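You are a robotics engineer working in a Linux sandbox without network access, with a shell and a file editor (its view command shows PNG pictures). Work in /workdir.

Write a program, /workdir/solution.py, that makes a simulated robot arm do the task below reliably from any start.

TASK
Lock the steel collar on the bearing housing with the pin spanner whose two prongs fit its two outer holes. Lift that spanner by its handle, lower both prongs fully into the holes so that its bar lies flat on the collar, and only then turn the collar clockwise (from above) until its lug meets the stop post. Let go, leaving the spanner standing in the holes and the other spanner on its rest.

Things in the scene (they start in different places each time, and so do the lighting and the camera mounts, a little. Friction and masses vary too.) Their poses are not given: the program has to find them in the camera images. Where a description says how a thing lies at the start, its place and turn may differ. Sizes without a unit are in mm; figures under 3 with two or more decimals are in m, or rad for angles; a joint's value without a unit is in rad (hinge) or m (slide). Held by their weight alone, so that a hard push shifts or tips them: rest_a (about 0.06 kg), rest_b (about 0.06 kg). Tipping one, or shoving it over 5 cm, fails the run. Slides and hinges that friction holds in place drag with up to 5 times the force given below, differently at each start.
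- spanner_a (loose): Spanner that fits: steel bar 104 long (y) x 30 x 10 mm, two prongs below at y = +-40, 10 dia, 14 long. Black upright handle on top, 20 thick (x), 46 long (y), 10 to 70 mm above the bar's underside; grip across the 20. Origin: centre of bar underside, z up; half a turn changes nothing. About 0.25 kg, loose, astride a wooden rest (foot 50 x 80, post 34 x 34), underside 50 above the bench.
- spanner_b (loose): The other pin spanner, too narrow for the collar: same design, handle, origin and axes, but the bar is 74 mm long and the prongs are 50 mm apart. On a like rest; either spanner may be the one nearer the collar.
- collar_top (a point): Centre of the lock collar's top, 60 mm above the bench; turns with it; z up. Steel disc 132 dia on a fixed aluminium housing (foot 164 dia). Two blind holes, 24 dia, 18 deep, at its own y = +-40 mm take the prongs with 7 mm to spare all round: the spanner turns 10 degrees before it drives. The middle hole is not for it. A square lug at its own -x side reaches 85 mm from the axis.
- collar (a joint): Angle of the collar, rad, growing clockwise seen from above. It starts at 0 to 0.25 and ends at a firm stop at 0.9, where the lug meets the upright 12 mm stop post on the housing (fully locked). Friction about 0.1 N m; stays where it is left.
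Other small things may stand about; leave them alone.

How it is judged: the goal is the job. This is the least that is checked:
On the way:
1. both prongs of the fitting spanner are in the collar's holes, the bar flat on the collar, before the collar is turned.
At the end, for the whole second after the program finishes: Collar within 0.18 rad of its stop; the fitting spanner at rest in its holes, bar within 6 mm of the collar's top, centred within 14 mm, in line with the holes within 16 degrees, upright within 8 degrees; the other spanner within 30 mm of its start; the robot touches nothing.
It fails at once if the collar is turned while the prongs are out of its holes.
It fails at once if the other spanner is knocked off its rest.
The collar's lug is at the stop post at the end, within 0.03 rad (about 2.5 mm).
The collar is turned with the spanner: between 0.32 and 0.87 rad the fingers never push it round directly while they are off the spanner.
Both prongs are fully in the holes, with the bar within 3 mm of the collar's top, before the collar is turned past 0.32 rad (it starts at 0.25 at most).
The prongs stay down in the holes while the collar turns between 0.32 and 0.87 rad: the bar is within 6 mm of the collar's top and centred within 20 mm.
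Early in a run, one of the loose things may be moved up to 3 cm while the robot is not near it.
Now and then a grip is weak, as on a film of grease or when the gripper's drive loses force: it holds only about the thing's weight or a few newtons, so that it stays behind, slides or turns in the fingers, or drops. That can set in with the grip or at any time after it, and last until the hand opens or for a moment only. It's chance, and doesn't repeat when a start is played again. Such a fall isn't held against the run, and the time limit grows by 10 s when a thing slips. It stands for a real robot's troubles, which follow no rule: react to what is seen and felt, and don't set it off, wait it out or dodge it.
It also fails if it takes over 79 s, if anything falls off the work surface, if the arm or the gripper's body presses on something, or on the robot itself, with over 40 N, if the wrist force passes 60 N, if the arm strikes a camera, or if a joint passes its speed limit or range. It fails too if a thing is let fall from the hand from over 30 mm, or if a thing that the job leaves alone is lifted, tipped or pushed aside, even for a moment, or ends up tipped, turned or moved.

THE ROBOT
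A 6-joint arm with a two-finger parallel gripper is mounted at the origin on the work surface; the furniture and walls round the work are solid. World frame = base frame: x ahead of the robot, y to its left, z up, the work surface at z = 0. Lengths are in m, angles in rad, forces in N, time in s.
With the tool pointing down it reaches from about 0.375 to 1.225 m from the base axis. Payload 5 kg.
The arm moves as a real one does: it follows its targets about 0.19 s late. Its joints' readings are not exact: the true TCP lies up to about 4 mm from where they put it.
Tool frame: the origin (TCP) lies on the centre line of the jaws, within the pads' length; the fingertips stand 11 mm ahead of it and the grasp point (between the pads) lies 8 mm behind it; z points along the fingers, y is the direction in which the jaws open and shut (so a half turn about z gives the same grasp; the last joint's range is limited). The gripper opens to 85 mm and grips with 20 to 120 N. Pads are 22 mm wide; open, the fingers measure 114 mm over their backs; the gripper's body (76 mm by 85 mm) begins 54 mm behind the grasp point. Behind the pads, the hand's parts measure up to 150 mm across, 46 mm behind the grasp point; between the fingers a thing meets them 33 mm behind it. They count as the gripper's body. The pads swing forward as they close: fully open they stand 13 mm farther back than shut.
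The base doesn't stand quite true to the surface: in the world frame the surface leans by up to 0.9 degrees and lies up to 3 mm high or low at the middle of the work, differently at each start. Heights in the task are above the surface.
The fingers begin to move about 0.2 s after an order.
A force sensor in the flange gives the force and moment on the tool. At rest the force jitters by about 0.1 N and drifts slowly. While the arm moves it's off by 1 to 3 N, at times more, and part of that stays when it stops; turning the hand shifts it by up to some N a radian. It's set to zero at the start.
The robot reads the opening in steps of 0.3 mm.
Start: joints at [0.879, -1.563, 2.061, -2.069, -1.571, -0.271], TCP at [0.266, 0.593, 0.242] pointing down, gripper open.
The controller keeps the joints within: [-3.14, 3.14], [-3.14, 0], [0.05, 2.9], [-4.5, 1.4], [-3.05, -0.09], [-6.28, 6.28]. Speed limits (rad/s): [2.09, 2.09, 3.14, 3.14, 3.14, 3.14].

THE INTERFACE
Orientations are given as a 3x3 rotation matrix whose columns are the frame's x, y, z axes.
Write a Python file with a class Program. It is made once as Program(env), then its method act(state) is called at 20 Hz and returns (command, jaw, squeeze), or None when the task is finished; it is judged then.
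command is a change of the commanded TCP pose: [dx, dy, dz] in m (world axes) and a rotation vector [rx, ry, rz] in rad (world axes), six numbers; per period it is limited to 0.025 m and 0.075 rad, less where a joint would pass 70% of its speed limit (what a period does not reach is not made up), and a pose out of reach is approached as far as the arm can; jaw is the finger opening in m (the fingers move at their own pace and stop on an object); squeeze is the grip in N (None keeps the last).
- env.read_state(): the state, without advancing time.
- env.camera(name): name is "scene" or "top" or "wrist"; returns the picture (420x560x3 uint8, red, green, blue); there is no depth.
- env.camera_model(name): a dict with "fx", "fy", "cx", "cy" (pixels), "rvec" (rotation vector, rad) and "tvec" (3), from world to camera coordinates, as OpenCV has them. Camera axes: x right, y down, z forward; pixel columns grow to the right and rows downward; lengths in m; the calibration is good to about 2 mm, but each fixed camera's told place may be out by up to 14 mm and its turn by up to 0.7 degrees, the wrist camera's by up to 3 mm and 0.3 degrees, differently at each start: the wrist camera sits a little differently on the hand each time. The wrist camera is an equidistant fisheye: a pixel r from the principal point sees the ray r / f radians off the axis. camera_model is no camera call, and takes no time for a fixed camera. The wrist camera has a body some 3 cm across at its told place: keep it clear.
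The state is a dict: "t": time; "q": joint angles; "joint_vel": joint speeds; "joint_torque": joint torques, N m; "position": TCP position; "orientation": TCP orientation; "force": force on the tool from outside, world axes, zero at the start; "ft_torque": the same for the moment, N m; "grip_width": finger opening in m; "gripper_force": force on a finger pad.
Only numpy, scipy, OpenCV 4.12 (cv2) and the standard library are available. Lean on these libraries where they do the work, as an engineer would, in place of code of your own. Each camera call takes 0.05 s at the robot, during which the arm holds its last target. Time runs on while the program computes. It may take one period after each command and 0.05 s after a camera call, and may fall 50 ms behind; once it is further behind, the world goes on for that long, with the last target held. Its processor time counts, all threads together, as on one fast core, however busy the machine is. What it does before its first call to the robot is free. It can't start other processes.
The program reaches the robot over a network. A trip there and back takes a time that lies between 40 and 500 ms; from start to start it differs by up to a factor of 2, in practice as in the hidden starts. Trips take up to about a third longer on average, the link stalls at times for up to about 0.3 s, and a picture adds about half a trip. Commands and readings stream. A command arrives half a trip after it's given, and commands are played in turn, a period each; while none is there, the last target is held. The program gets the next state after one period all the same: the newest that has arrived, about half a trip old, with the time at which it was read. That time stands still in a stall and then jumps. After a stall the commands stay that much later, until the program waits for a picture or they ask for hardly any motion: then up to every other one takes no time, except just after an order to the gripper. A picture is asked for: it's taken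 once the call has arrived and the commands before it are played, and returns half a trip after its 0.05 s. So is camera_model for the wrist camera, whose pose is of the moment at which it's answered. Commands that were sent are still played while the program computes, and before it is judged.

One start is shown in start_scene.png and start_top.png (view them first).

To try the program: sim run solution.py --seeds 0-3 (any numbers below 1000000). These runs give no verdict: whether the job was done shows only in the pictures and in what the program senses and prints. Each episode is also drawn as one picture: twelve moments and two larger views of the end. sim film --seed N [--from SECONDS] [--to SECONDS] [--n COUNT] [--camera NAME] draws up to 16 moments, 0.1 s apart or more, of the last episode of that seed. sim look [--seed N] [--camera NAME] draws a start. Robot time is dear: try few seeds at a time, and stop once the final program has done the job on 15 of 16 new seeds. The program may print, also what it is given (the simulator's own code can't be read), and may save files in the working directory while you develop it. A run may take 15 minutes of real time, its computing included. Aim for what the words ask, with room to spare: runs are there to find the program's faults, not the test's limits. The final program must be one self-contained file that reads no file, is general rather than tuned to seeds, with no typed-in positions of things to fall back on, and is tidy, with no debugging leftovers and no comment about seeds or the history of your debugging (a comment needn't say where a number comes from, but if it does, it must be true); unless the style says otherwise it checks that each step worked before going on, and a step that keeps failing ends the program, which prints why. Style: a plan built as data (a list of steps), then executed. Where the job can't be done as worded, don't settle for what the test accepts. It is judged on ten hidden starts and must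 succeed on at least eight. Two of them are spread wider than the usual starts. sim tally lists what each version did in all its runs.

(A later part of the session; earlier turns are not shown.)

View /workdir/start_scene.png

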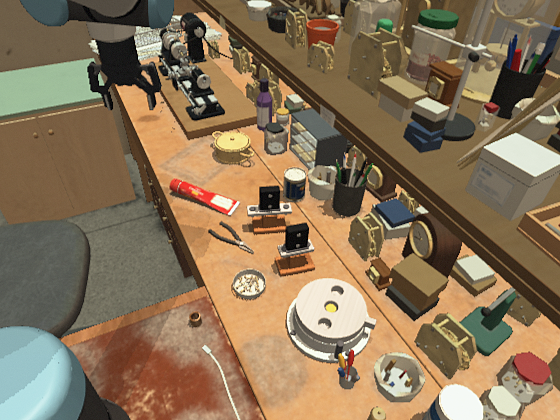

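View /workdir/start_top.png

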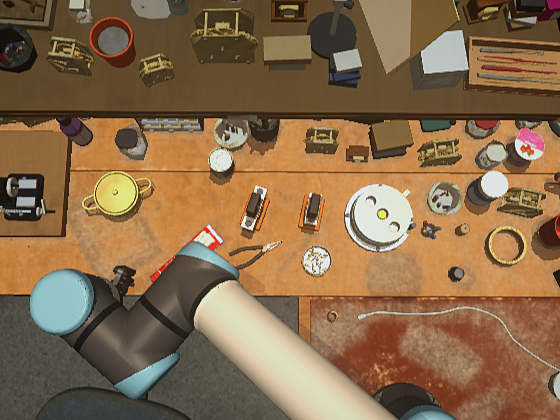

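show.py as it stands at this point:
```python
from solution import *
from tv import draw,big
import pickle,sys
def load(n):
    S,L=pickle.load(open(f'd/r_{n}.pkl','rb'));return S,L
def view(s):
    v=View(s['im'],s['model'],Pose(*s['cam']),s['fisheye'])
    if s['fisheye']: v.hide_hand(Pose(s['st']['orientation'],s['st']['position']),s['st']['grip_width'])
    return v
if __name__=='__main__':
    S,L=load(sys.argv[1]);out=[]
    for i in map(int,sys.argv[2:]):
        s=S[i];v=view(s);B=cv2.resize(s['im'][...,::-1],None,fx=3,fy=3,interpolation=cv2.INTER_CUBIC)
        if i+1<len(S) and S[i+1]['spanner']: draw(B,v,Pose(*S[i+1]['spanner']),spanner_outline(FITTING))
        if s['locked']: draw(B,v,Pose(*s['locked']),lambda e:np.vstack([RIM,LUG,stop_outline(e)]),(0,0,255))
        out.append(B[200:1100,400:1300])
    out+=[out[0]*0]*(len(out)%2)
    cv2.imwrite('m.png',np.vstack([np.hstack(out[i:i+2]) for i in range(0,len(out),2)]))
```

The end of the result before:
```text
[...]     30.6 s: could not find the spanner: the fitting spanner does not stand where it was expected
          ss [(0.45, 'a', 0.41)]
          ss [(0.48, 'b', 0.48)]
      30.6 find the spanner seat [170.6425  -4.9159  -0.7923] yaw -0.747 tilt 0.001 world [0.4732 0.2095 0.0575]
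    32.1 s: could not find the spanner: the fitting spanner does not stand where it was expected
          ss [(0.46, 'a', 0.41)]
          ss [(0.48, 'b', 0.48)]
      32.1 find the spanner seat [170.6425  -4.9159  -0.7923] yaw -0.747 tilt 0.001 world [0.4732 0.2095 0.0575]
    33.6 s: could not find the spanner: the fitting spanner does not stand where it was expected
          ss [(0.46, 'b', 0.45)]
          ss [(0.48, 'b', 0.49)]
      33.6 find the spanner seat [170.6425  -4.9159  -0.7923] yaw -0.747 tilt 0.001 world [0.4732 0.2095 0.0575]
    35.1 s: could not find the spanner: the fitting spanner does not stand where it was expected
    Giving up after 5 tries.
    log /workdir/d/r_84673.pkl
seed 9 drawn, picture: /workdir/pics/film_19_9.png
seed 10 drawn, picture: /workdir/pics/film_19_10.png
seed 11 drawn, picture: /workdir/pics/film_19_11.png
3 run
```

```bash
cd /workdir; python3 -c "
import cv2,numpy as np
cv2.imwrite('m.png',np.vstack([cv2.imread(f'pics/film_19_{i}.png')[675:] for i in (9,10,11)]))"; sim film --seed 11 --from 23.5 --to 27 --n 12
```

View /workdir/m.png

```text
picture: /workdir/pics/part_0_11.png
```

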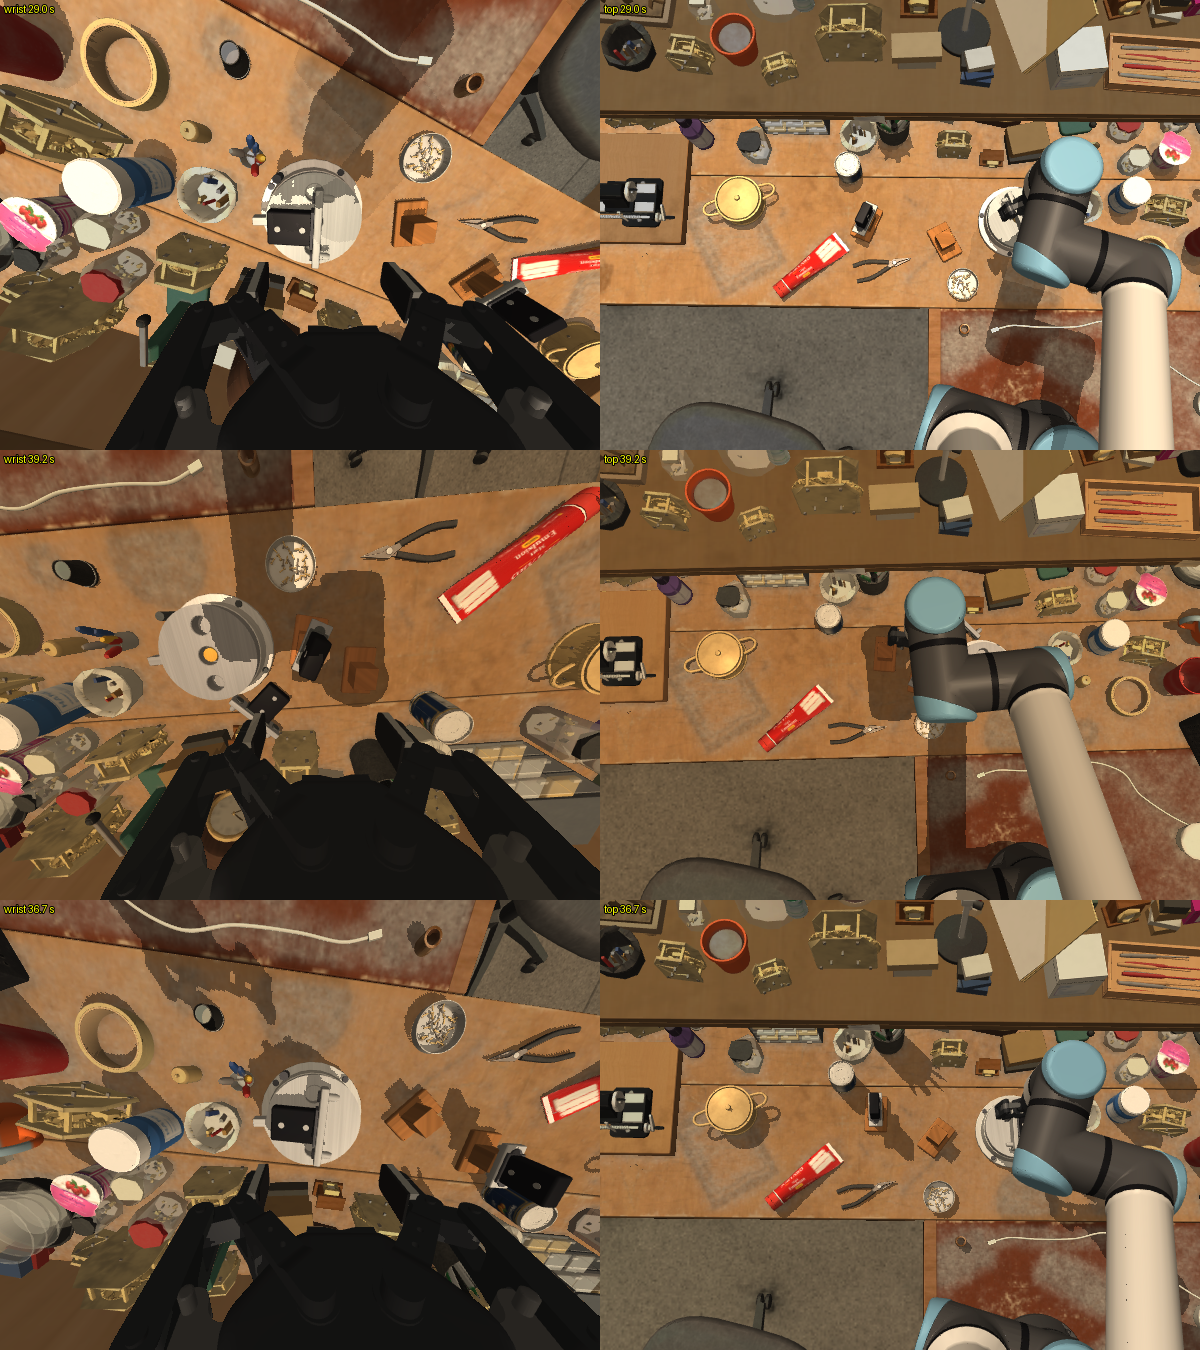

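```bash
cd /workdir; python3 -c "
from show import *
out=[]
for n,i in ((3883,5),(3883,6),(84673,7),(84673,8)):
    S,L=load(n);s=S[i];print(s['st']['t'],s['st']['grip_width'],s['st']['position'],s['collar'][1]);out.append(cv2.resize(s['im'][60:400,110:450,::-1],None,fx=2.5,fy=2.5,interpolation=cv2.INTER_CUBIC))
cv2.imwrite('m.png',np.vstack([np.hstack(out[:2]),np.hstack(out[2:])]))
for st,p,y in L:
  if 23.8<st['t']<25.7: print(round(st['t'],2),st['position'].round(3),st['force'].round(1),st['grip_width'],round(st['gripper_force']))
"
```

View /workdir/m.png

```text
17.1167 0.021082 [0.4878 0.0412 0.1414] [0.4879 0.0414 0.0603]
20.875 0.08509 [0.4879 0.0414 0.185 ] [0.4879 0.0414 0.0603]
25.5167 0.021336 [0.4888 0.0397 0.1394] [0.4884 0.0394 0.0583]
29.1083 0.08509 [0.4884 0.0395 0.185 ] [0.4884 0.0394 0.0583]
23.85 [0.473 0.209 0.107] [ 1.6  1.3 -3.6] 0.019812 27
23.9 [0.474 0.209 0.112] [ 2.   1.2 -3.1] 0.019812 27
23.95 [0.474 0.207 0.117] [ 2.4  2.  -2.6] 0.019812 27
24.0 [0.474 0.205 0.123] [ 1.2  2.5 -2.2] 0.019812 27
24.06 [0.475 0.2   0.128] [ 1.7  2.5 -2.6] 0.019812 27
24.1 [0.475 0.195 0.132] [ 2.4  3.  -1.7] 0.019812 27
24.15 [0.476 0.188 0.135] [ 2.2  2.3 -1.9] 0.019812 27
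24.19 [0.477 0.181 0.136] [ 2.1  2.6 -2.1] 0.019812 27
24.25 [0.478 0.171 0.138] [ 1.4  0.9 -2.4] 0.019812 27
24.31 [0.479 0.159 0.138] [ 2.   1.8 -1.9] 0.019812 27
24.36 [0.479 0.149 0.139] [ 1.7  1.3 -2.6] 0.019812 27
24.41 [0.48  0.139 0.139] [ 1.6  2.2 -3.3] 0.019812 27
24.45 [0.481 0.13  0.139] [ 1.7  2.9 -1.1] 0.019812 27
24.5 [0.482 0.12  0.139] [ 2.2  2.6 -2.2] 0.019812 27
24.56 [0.483 0.107 0.139] [ 2.1  1.6 -2.2] 0.019812 27
24.6 [0.484 0.099 0.139] [ 1.9  2.6 -1.5] 0.019812 27
24.65 [0.485 0.088 0.139] [ 1.   1.4 -2. ] 0.019812 27
24.7 [0.486 0.078 0.139] [ 1.1  1.4 -0. ] 0.025654 0
24.75 [0.487 0.069 0.139] [1.1 1.  1.4] 0.029717999999999998 0
24.8 [0.487 0.061 0.139] [1.8 0.5 0.1] 0.029972 0
24.85 [0.488 0.054 0.139] [ 1.3 -0.6 -0.7] 0.029972 1
24.9 [0.488 0.049 0.139] [ 2.   1.5 -0.2] 0.029972 0
24.95 [0.489 0.045 0.139] [ 1.7  1.1 -0.5] 0.029972 0
```

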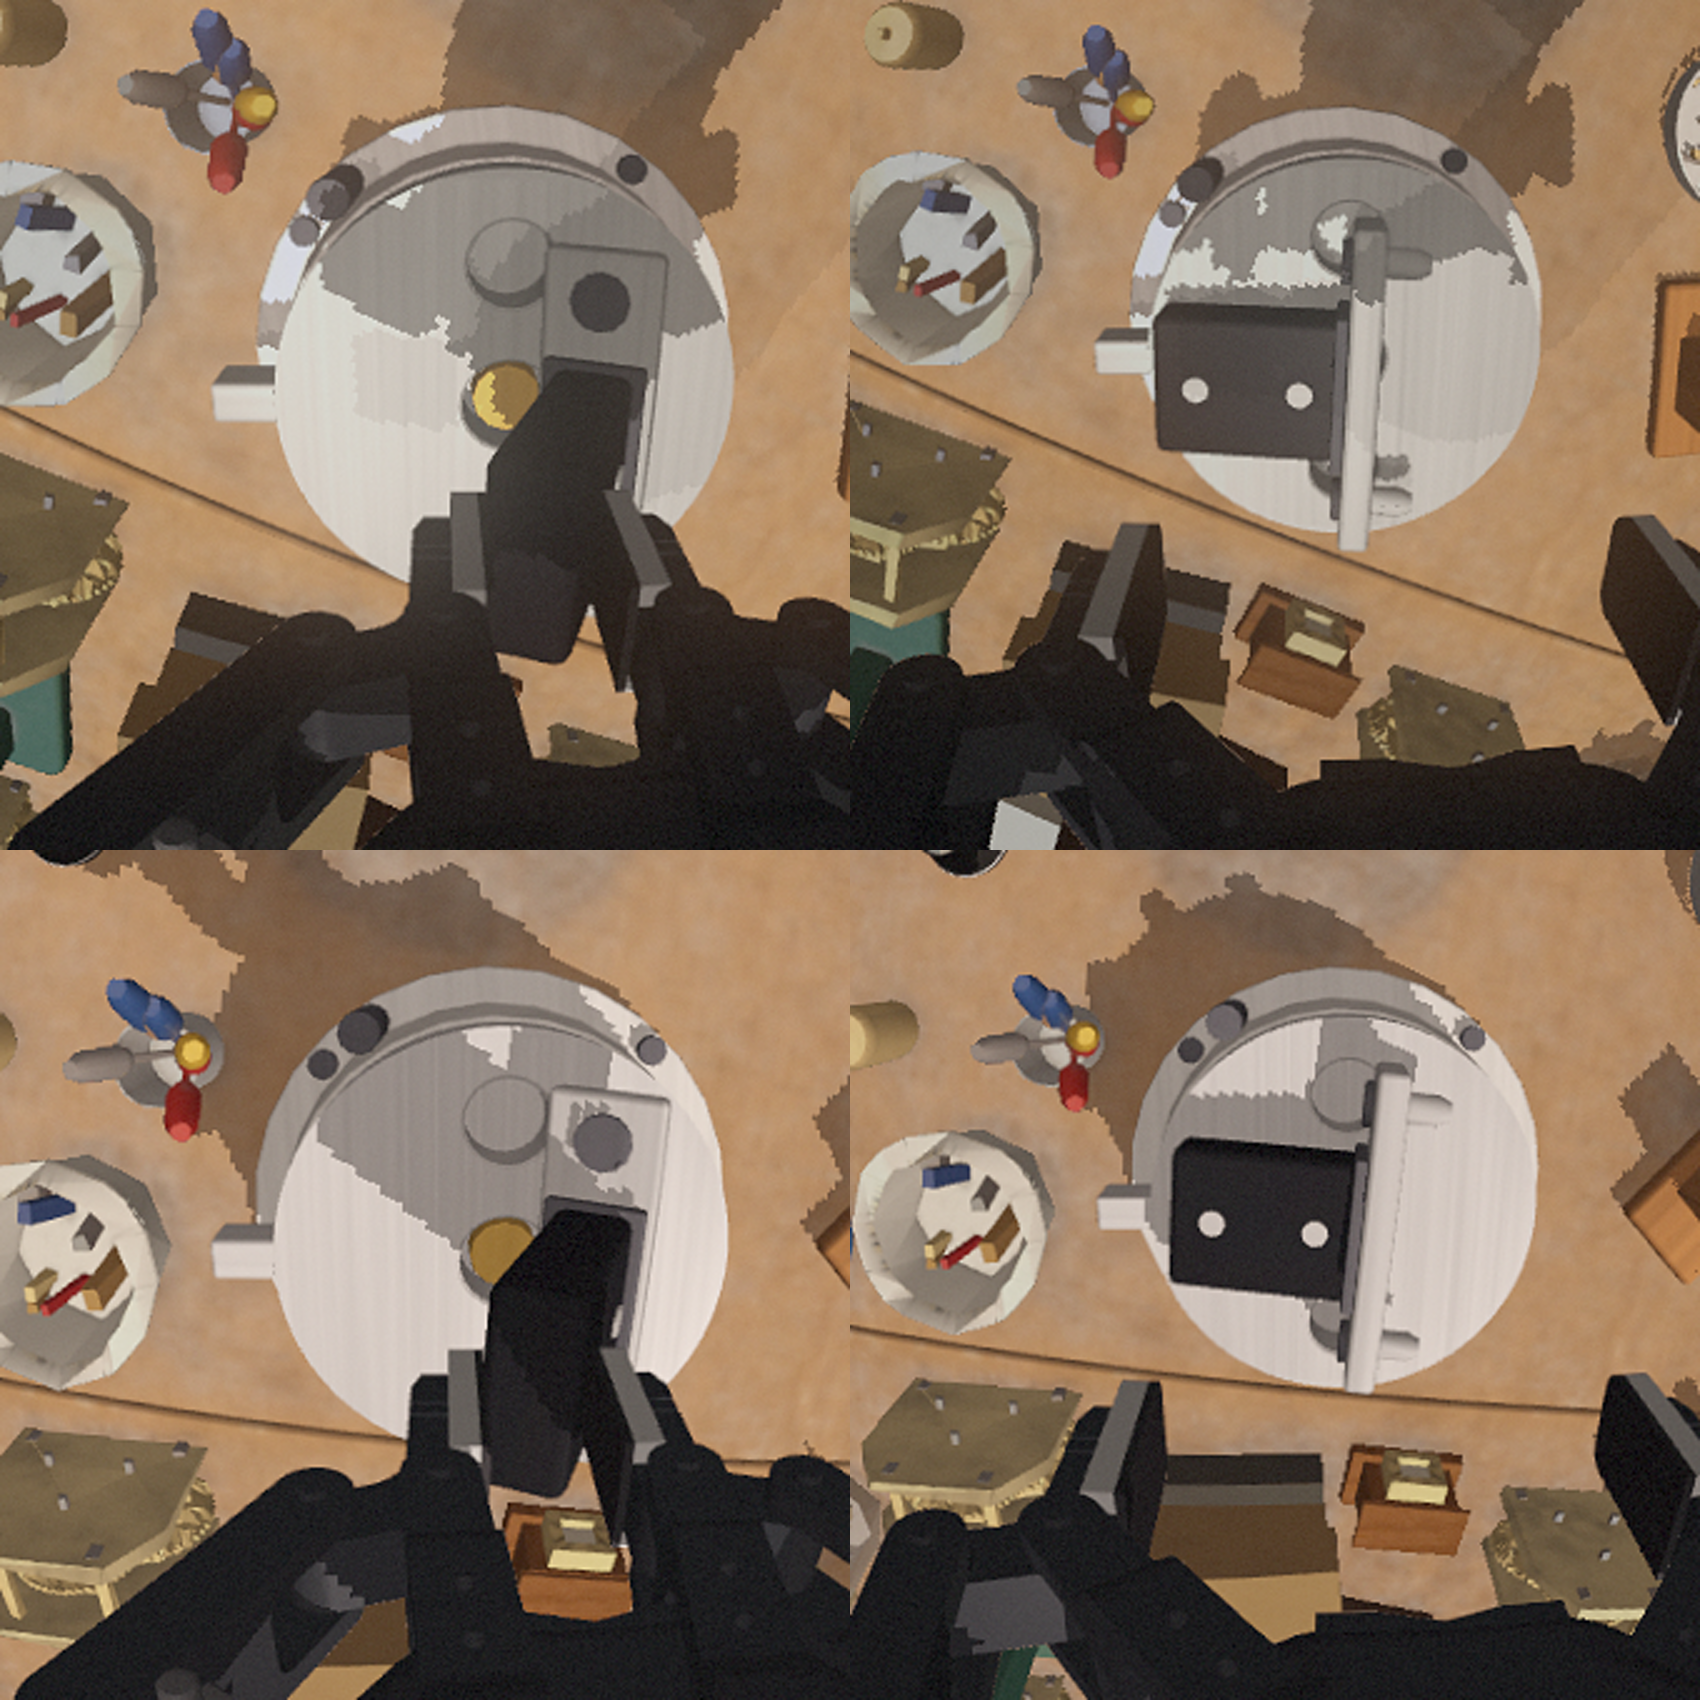

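```bash
cd /workdir; python3 -c "
from show import *
np.set_printoptions(precision=2,suppress=True)
S,L=load(84673)
for st,p,y in L[::3]:
  if 11.7<st['t']<14.7: print(round(st['t'],2),round(st['position'][2]*1e3,1),st['force'].round(1),st['grip_width'],round(st['gripper_force'],1))
for n in (85539,63070,68123,4456):
  S,L=load(n);k=int(np.argmax([l[0]['ft_torque'][2] if l[0]['t']>30 else -9 for l in L]));print(n)
  for st,p,y in L[k-12:k+22:2]: print('  ',round(st['t'],2),round(Pose(st['orientation'],p).yaw,3),st['force'].round(1),st['ft_torque'],round(st['gripper_force']))
"; python3 show.py 85539 7 9
```

View /workdir/m.png

```text
11.8 88.2 [2.  0.8 3.4] 0.019812 27.9
12.3 88.1 [2.2 0.8 1.1] 0.019812 5.9
12.47 88.1 [2.8 0.4 1.2] 0.019812 5.9
12.61 88.1 [2.8 0.6 0.4] 0.019812 5.8
12.76 88.5 [ 2.7  1.1 -0.3] 0.019812 5.7
12.91 90.7 [ 1.5  1.8 -0.4] 0.019812 5.7
13.06 94.9 [ 2.   1.8 -0.3] 0.019812 4.8
13.21 98.4 [ 1.7  0.8 -0.1] 0.019812 5.5
14.25 100.0 [ 1.9  1.3 -0.8] 0.019812 5.8
14.41 100.0 [ 1.6  1.2 -0.7] 0.019812 5.8
14.56 100.0 [ 1.9  1.1 -0.4] 0.019812 5.8
85539
   43.08 2.668 [13.6 21.3  5. ] [ 6.24 -2.46  1.03] 62
   43.18 2.665 [14.7 21.5  5.1] [ 6.47 -2.61  1.06] 63
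   43.28 2.662 [14.6 22.   4.9] [ 6.61 -2.68  1.1 ] 63
   43.39 2.659 [14.4 22.   5.1] [ 6.65 -2.66  1.22] 65
   43.49 2.656 [14.3 22.4  5.2] [ 6.66 -2.62  1.37] 66
   43.59 2.653 [14.3 22.5  5.4] [ 6.67 -2.6   1.49] 67
   43.69 2.651 [14.  22.6  5.3] [ 6.67 -2.59  1.6 ] 69
   43.78 2.654 [14.3 22.5  5.4] [ 6.63 -2.61  1.44] 67
   43.89 2.669 [12.9 19.8  5.3] [ 5.94 -2.25  0.92] 62
   43.98 2.689 [ 9.4 15.7  6. ] [ 4.28 -1.21  0.67] 60
   44.09 2.713 [7.7 9.1 6.5] [ 1.97 -0.32  0.37] 59
   44.18 2.727 [6.5 5.2 3.7] [ 0.73 -0.14  0.22] 58
   44.74 2.738 [ 7.5  2.4 -0.2] [0.01 0.   0.14] 0
   44.85 2.738 [ 7.1  2.4 -0.3] [0.01 0.01 0.12] 0
   44.94 2.738 [ 7.1  2.7 -0.4] [0.01 0.01 0.13] 0
   45.05 2.738 [6.9 2.5 0.1] [0.01 0.02 0.13] 0
   45.16 2.738 [ 7.2  2.3 -0. ] [0.   0.01 0.13] 0
63070
   37.41 2.433 [-0.9  3.9 -3.7] [ 1.74 -1.05  0.41] 64
   37.52 2.429 [-0.9  3.8 -3.9] [ 1.73 -1.08  0.63] 64
   37.62 2.427 [-0.9  3.8 -3.5] [ 1.73 -1.09  0.8 ] 65
   37.73 2.423 [-1.1  3.8 -3.8] [ 1.72 -1.09  0.98] 65
   37.83 2.421 [-0.7  3.9 -3.9] [ 1.72 -1.09  1.14] 65
   37.92 2.418 [-0.8  3.8 -3.7] [ 1.69 -1.09  1.32] 66
   38.02 2.416 [-0.5  3.7 -3.6] [ 1.67 -1.13  1.37] 66
   38.12 2.424 [-0.7  3.9 -3.8] [ 1.71 -1.12  0.91] 65
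   38.22 2.441 [-3.3  2.5 -2.5] [ 1.11 -0.32  0.14] 65
   38.33 2.466 [-4.5 -1.4 -2. ] [-0.05  0.15 -0.03] 65
   38.42 2.484 [-4.7 -1.4 -1.6] [-0.03  0.13 -0.01] 65
   38.52 2.492 [-5.7 -0.8  0.2] [0.   0.18 0.02] 0
   38.62 2.495 [-5.2 -1.2  0.6] [-0.02  0.13 -0.  ] 0
   38.73 2.496 [-4.9 -1.2  0.6] [-0.02  0.14  0.02] 0
   39.12 2.497 [-5.1 -1.1  0.3] [-0.02  0.14  0.  ] 0
   39.21 2.497 [-5.1 -1.1  0.6] [-0.02  0.14  0.  ] 0
   39.3 2.497 [-5.2 -1.   0.6] [-0.02  0.14  0.01] 0
68123
   32.28 2.335 [-6.1 -5.3 10.8] [-1.56  1.49  0.75] 62
   32.38 2.332 [-6.  -5.5 10.6] [-1.6   1.52  0.93] 62
   32.48 2.329 [-5.9 -5.1 10.5] [-1.63  1.52  1.09] 63
   32.58 2.326 [-6.3 -5.3 10.7] [-1.68  1.53  1.23] 63
   32.68 2.323 [-6.  -5.6 11. ] [-1.7   1.53  1.39] 64
   32.77 2.321 [-6.2 -5.6 10.6] [-1.74  1.54  1.5 ] 65
   32.87 2.318 [-5.9 -5.6 10.4] [-1.76  1.54  1.62] 67
   32.98 2.321 [-5.3 -5.3  9.8] [-1.72  1.48  1.46] 65
   33.07 2.333 [-5.3 -5.6  9.9] [-1.51  1.35  0.75] 61
   33.17 2.358 [-0.9  0.7  6.2] [ 0.17 -0.08 -0.04] 61
   33.28 2.383 [-0.6  1.7  6.7] [ 0.57 -0.1  -0.07] 61
   33.38 2.395 [-0.5  1.8  6.2] [ 0.59 -0.09 -0.08] 61
   33.48 2.399 [-2.3  1.2 -0.1] [ 0.02  0.07 -0.01] 0
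   34.02 2.402 [-2.3  0.7 -0.4] [ 0.01  0.06 -0.01] 0
   34.12 2.402 [-2.4  0.6 -0.2] [ 0.02  0.06 -0.01] 0
   34.21 2.402 [-1.9  0.6 -0.2] [ 0.01  0.05 -0.02] 0
   34.32 2.402 [-2.4  0.4  0. ] [ 0.03  0.06 -0.01] 0
4456
   32.68 2.261 [-1.9 -0.6 -1.9] [-0.48  0.38  0.54] 65
   32.77 2.258 [-1.8 -0.6 -1.7] [-0.5   0.38  0.7 ] 65
   32.88 2.255 [-1.9 -0.5 -2.2] [-0.53  0.4   0.91] 65
   32.98 2.252 [-1.7 -0.6 -1.5] [-0.54  0.39  1.1 ] 66
   33.08 2.249 [-1.6 -1.  -1.5] [-0.56  0.38  1.26] 66
   33.17 2.247 [-2.1 -0.7 -1.9] [-0.59  0.39  1.43] 67
   33.28 2.244 [-2.  -0.8 -1.9] [-0.57  0.37  1.56] 68
   33.38 2.249 [-1.9 -0.9 -2.4] [-0.58  0.36  1.25] 66
   33.48 2.267 [-1.1  0.  -2.6] [-0.41  0.28  0.15] 65
   33.57 2.287 [-0.8  1.6 -3.3] [ 0.01 -0.02  0.06] 65
   33.68 2.312 [-0.3  0.6 -3.1] [ 0.02 -0.02  0.01] 65
   33.77 2.322 [ 0.1  1.1 -2.3] [ 0.01 -0.01  0.02] 65
   34.3 2.329 [ 0.1  0.9 -0.4] [-0.    0.    0.02] 0
   34.39 2.329 [-0.   0.9 -0.5] [0.   0.01 0.  ] 0
   34.47 2.329 [ 0.3  1.  -0.2] [-0.01  0.02  0.01] 0
   34.6 2.329 [ 0.1  0.8 -0.4] [-0.01  0.01  0.02] 0
   34.68 2.329 [-0.1  0.7 -0.2] [0.   0.   0.01] 0
```

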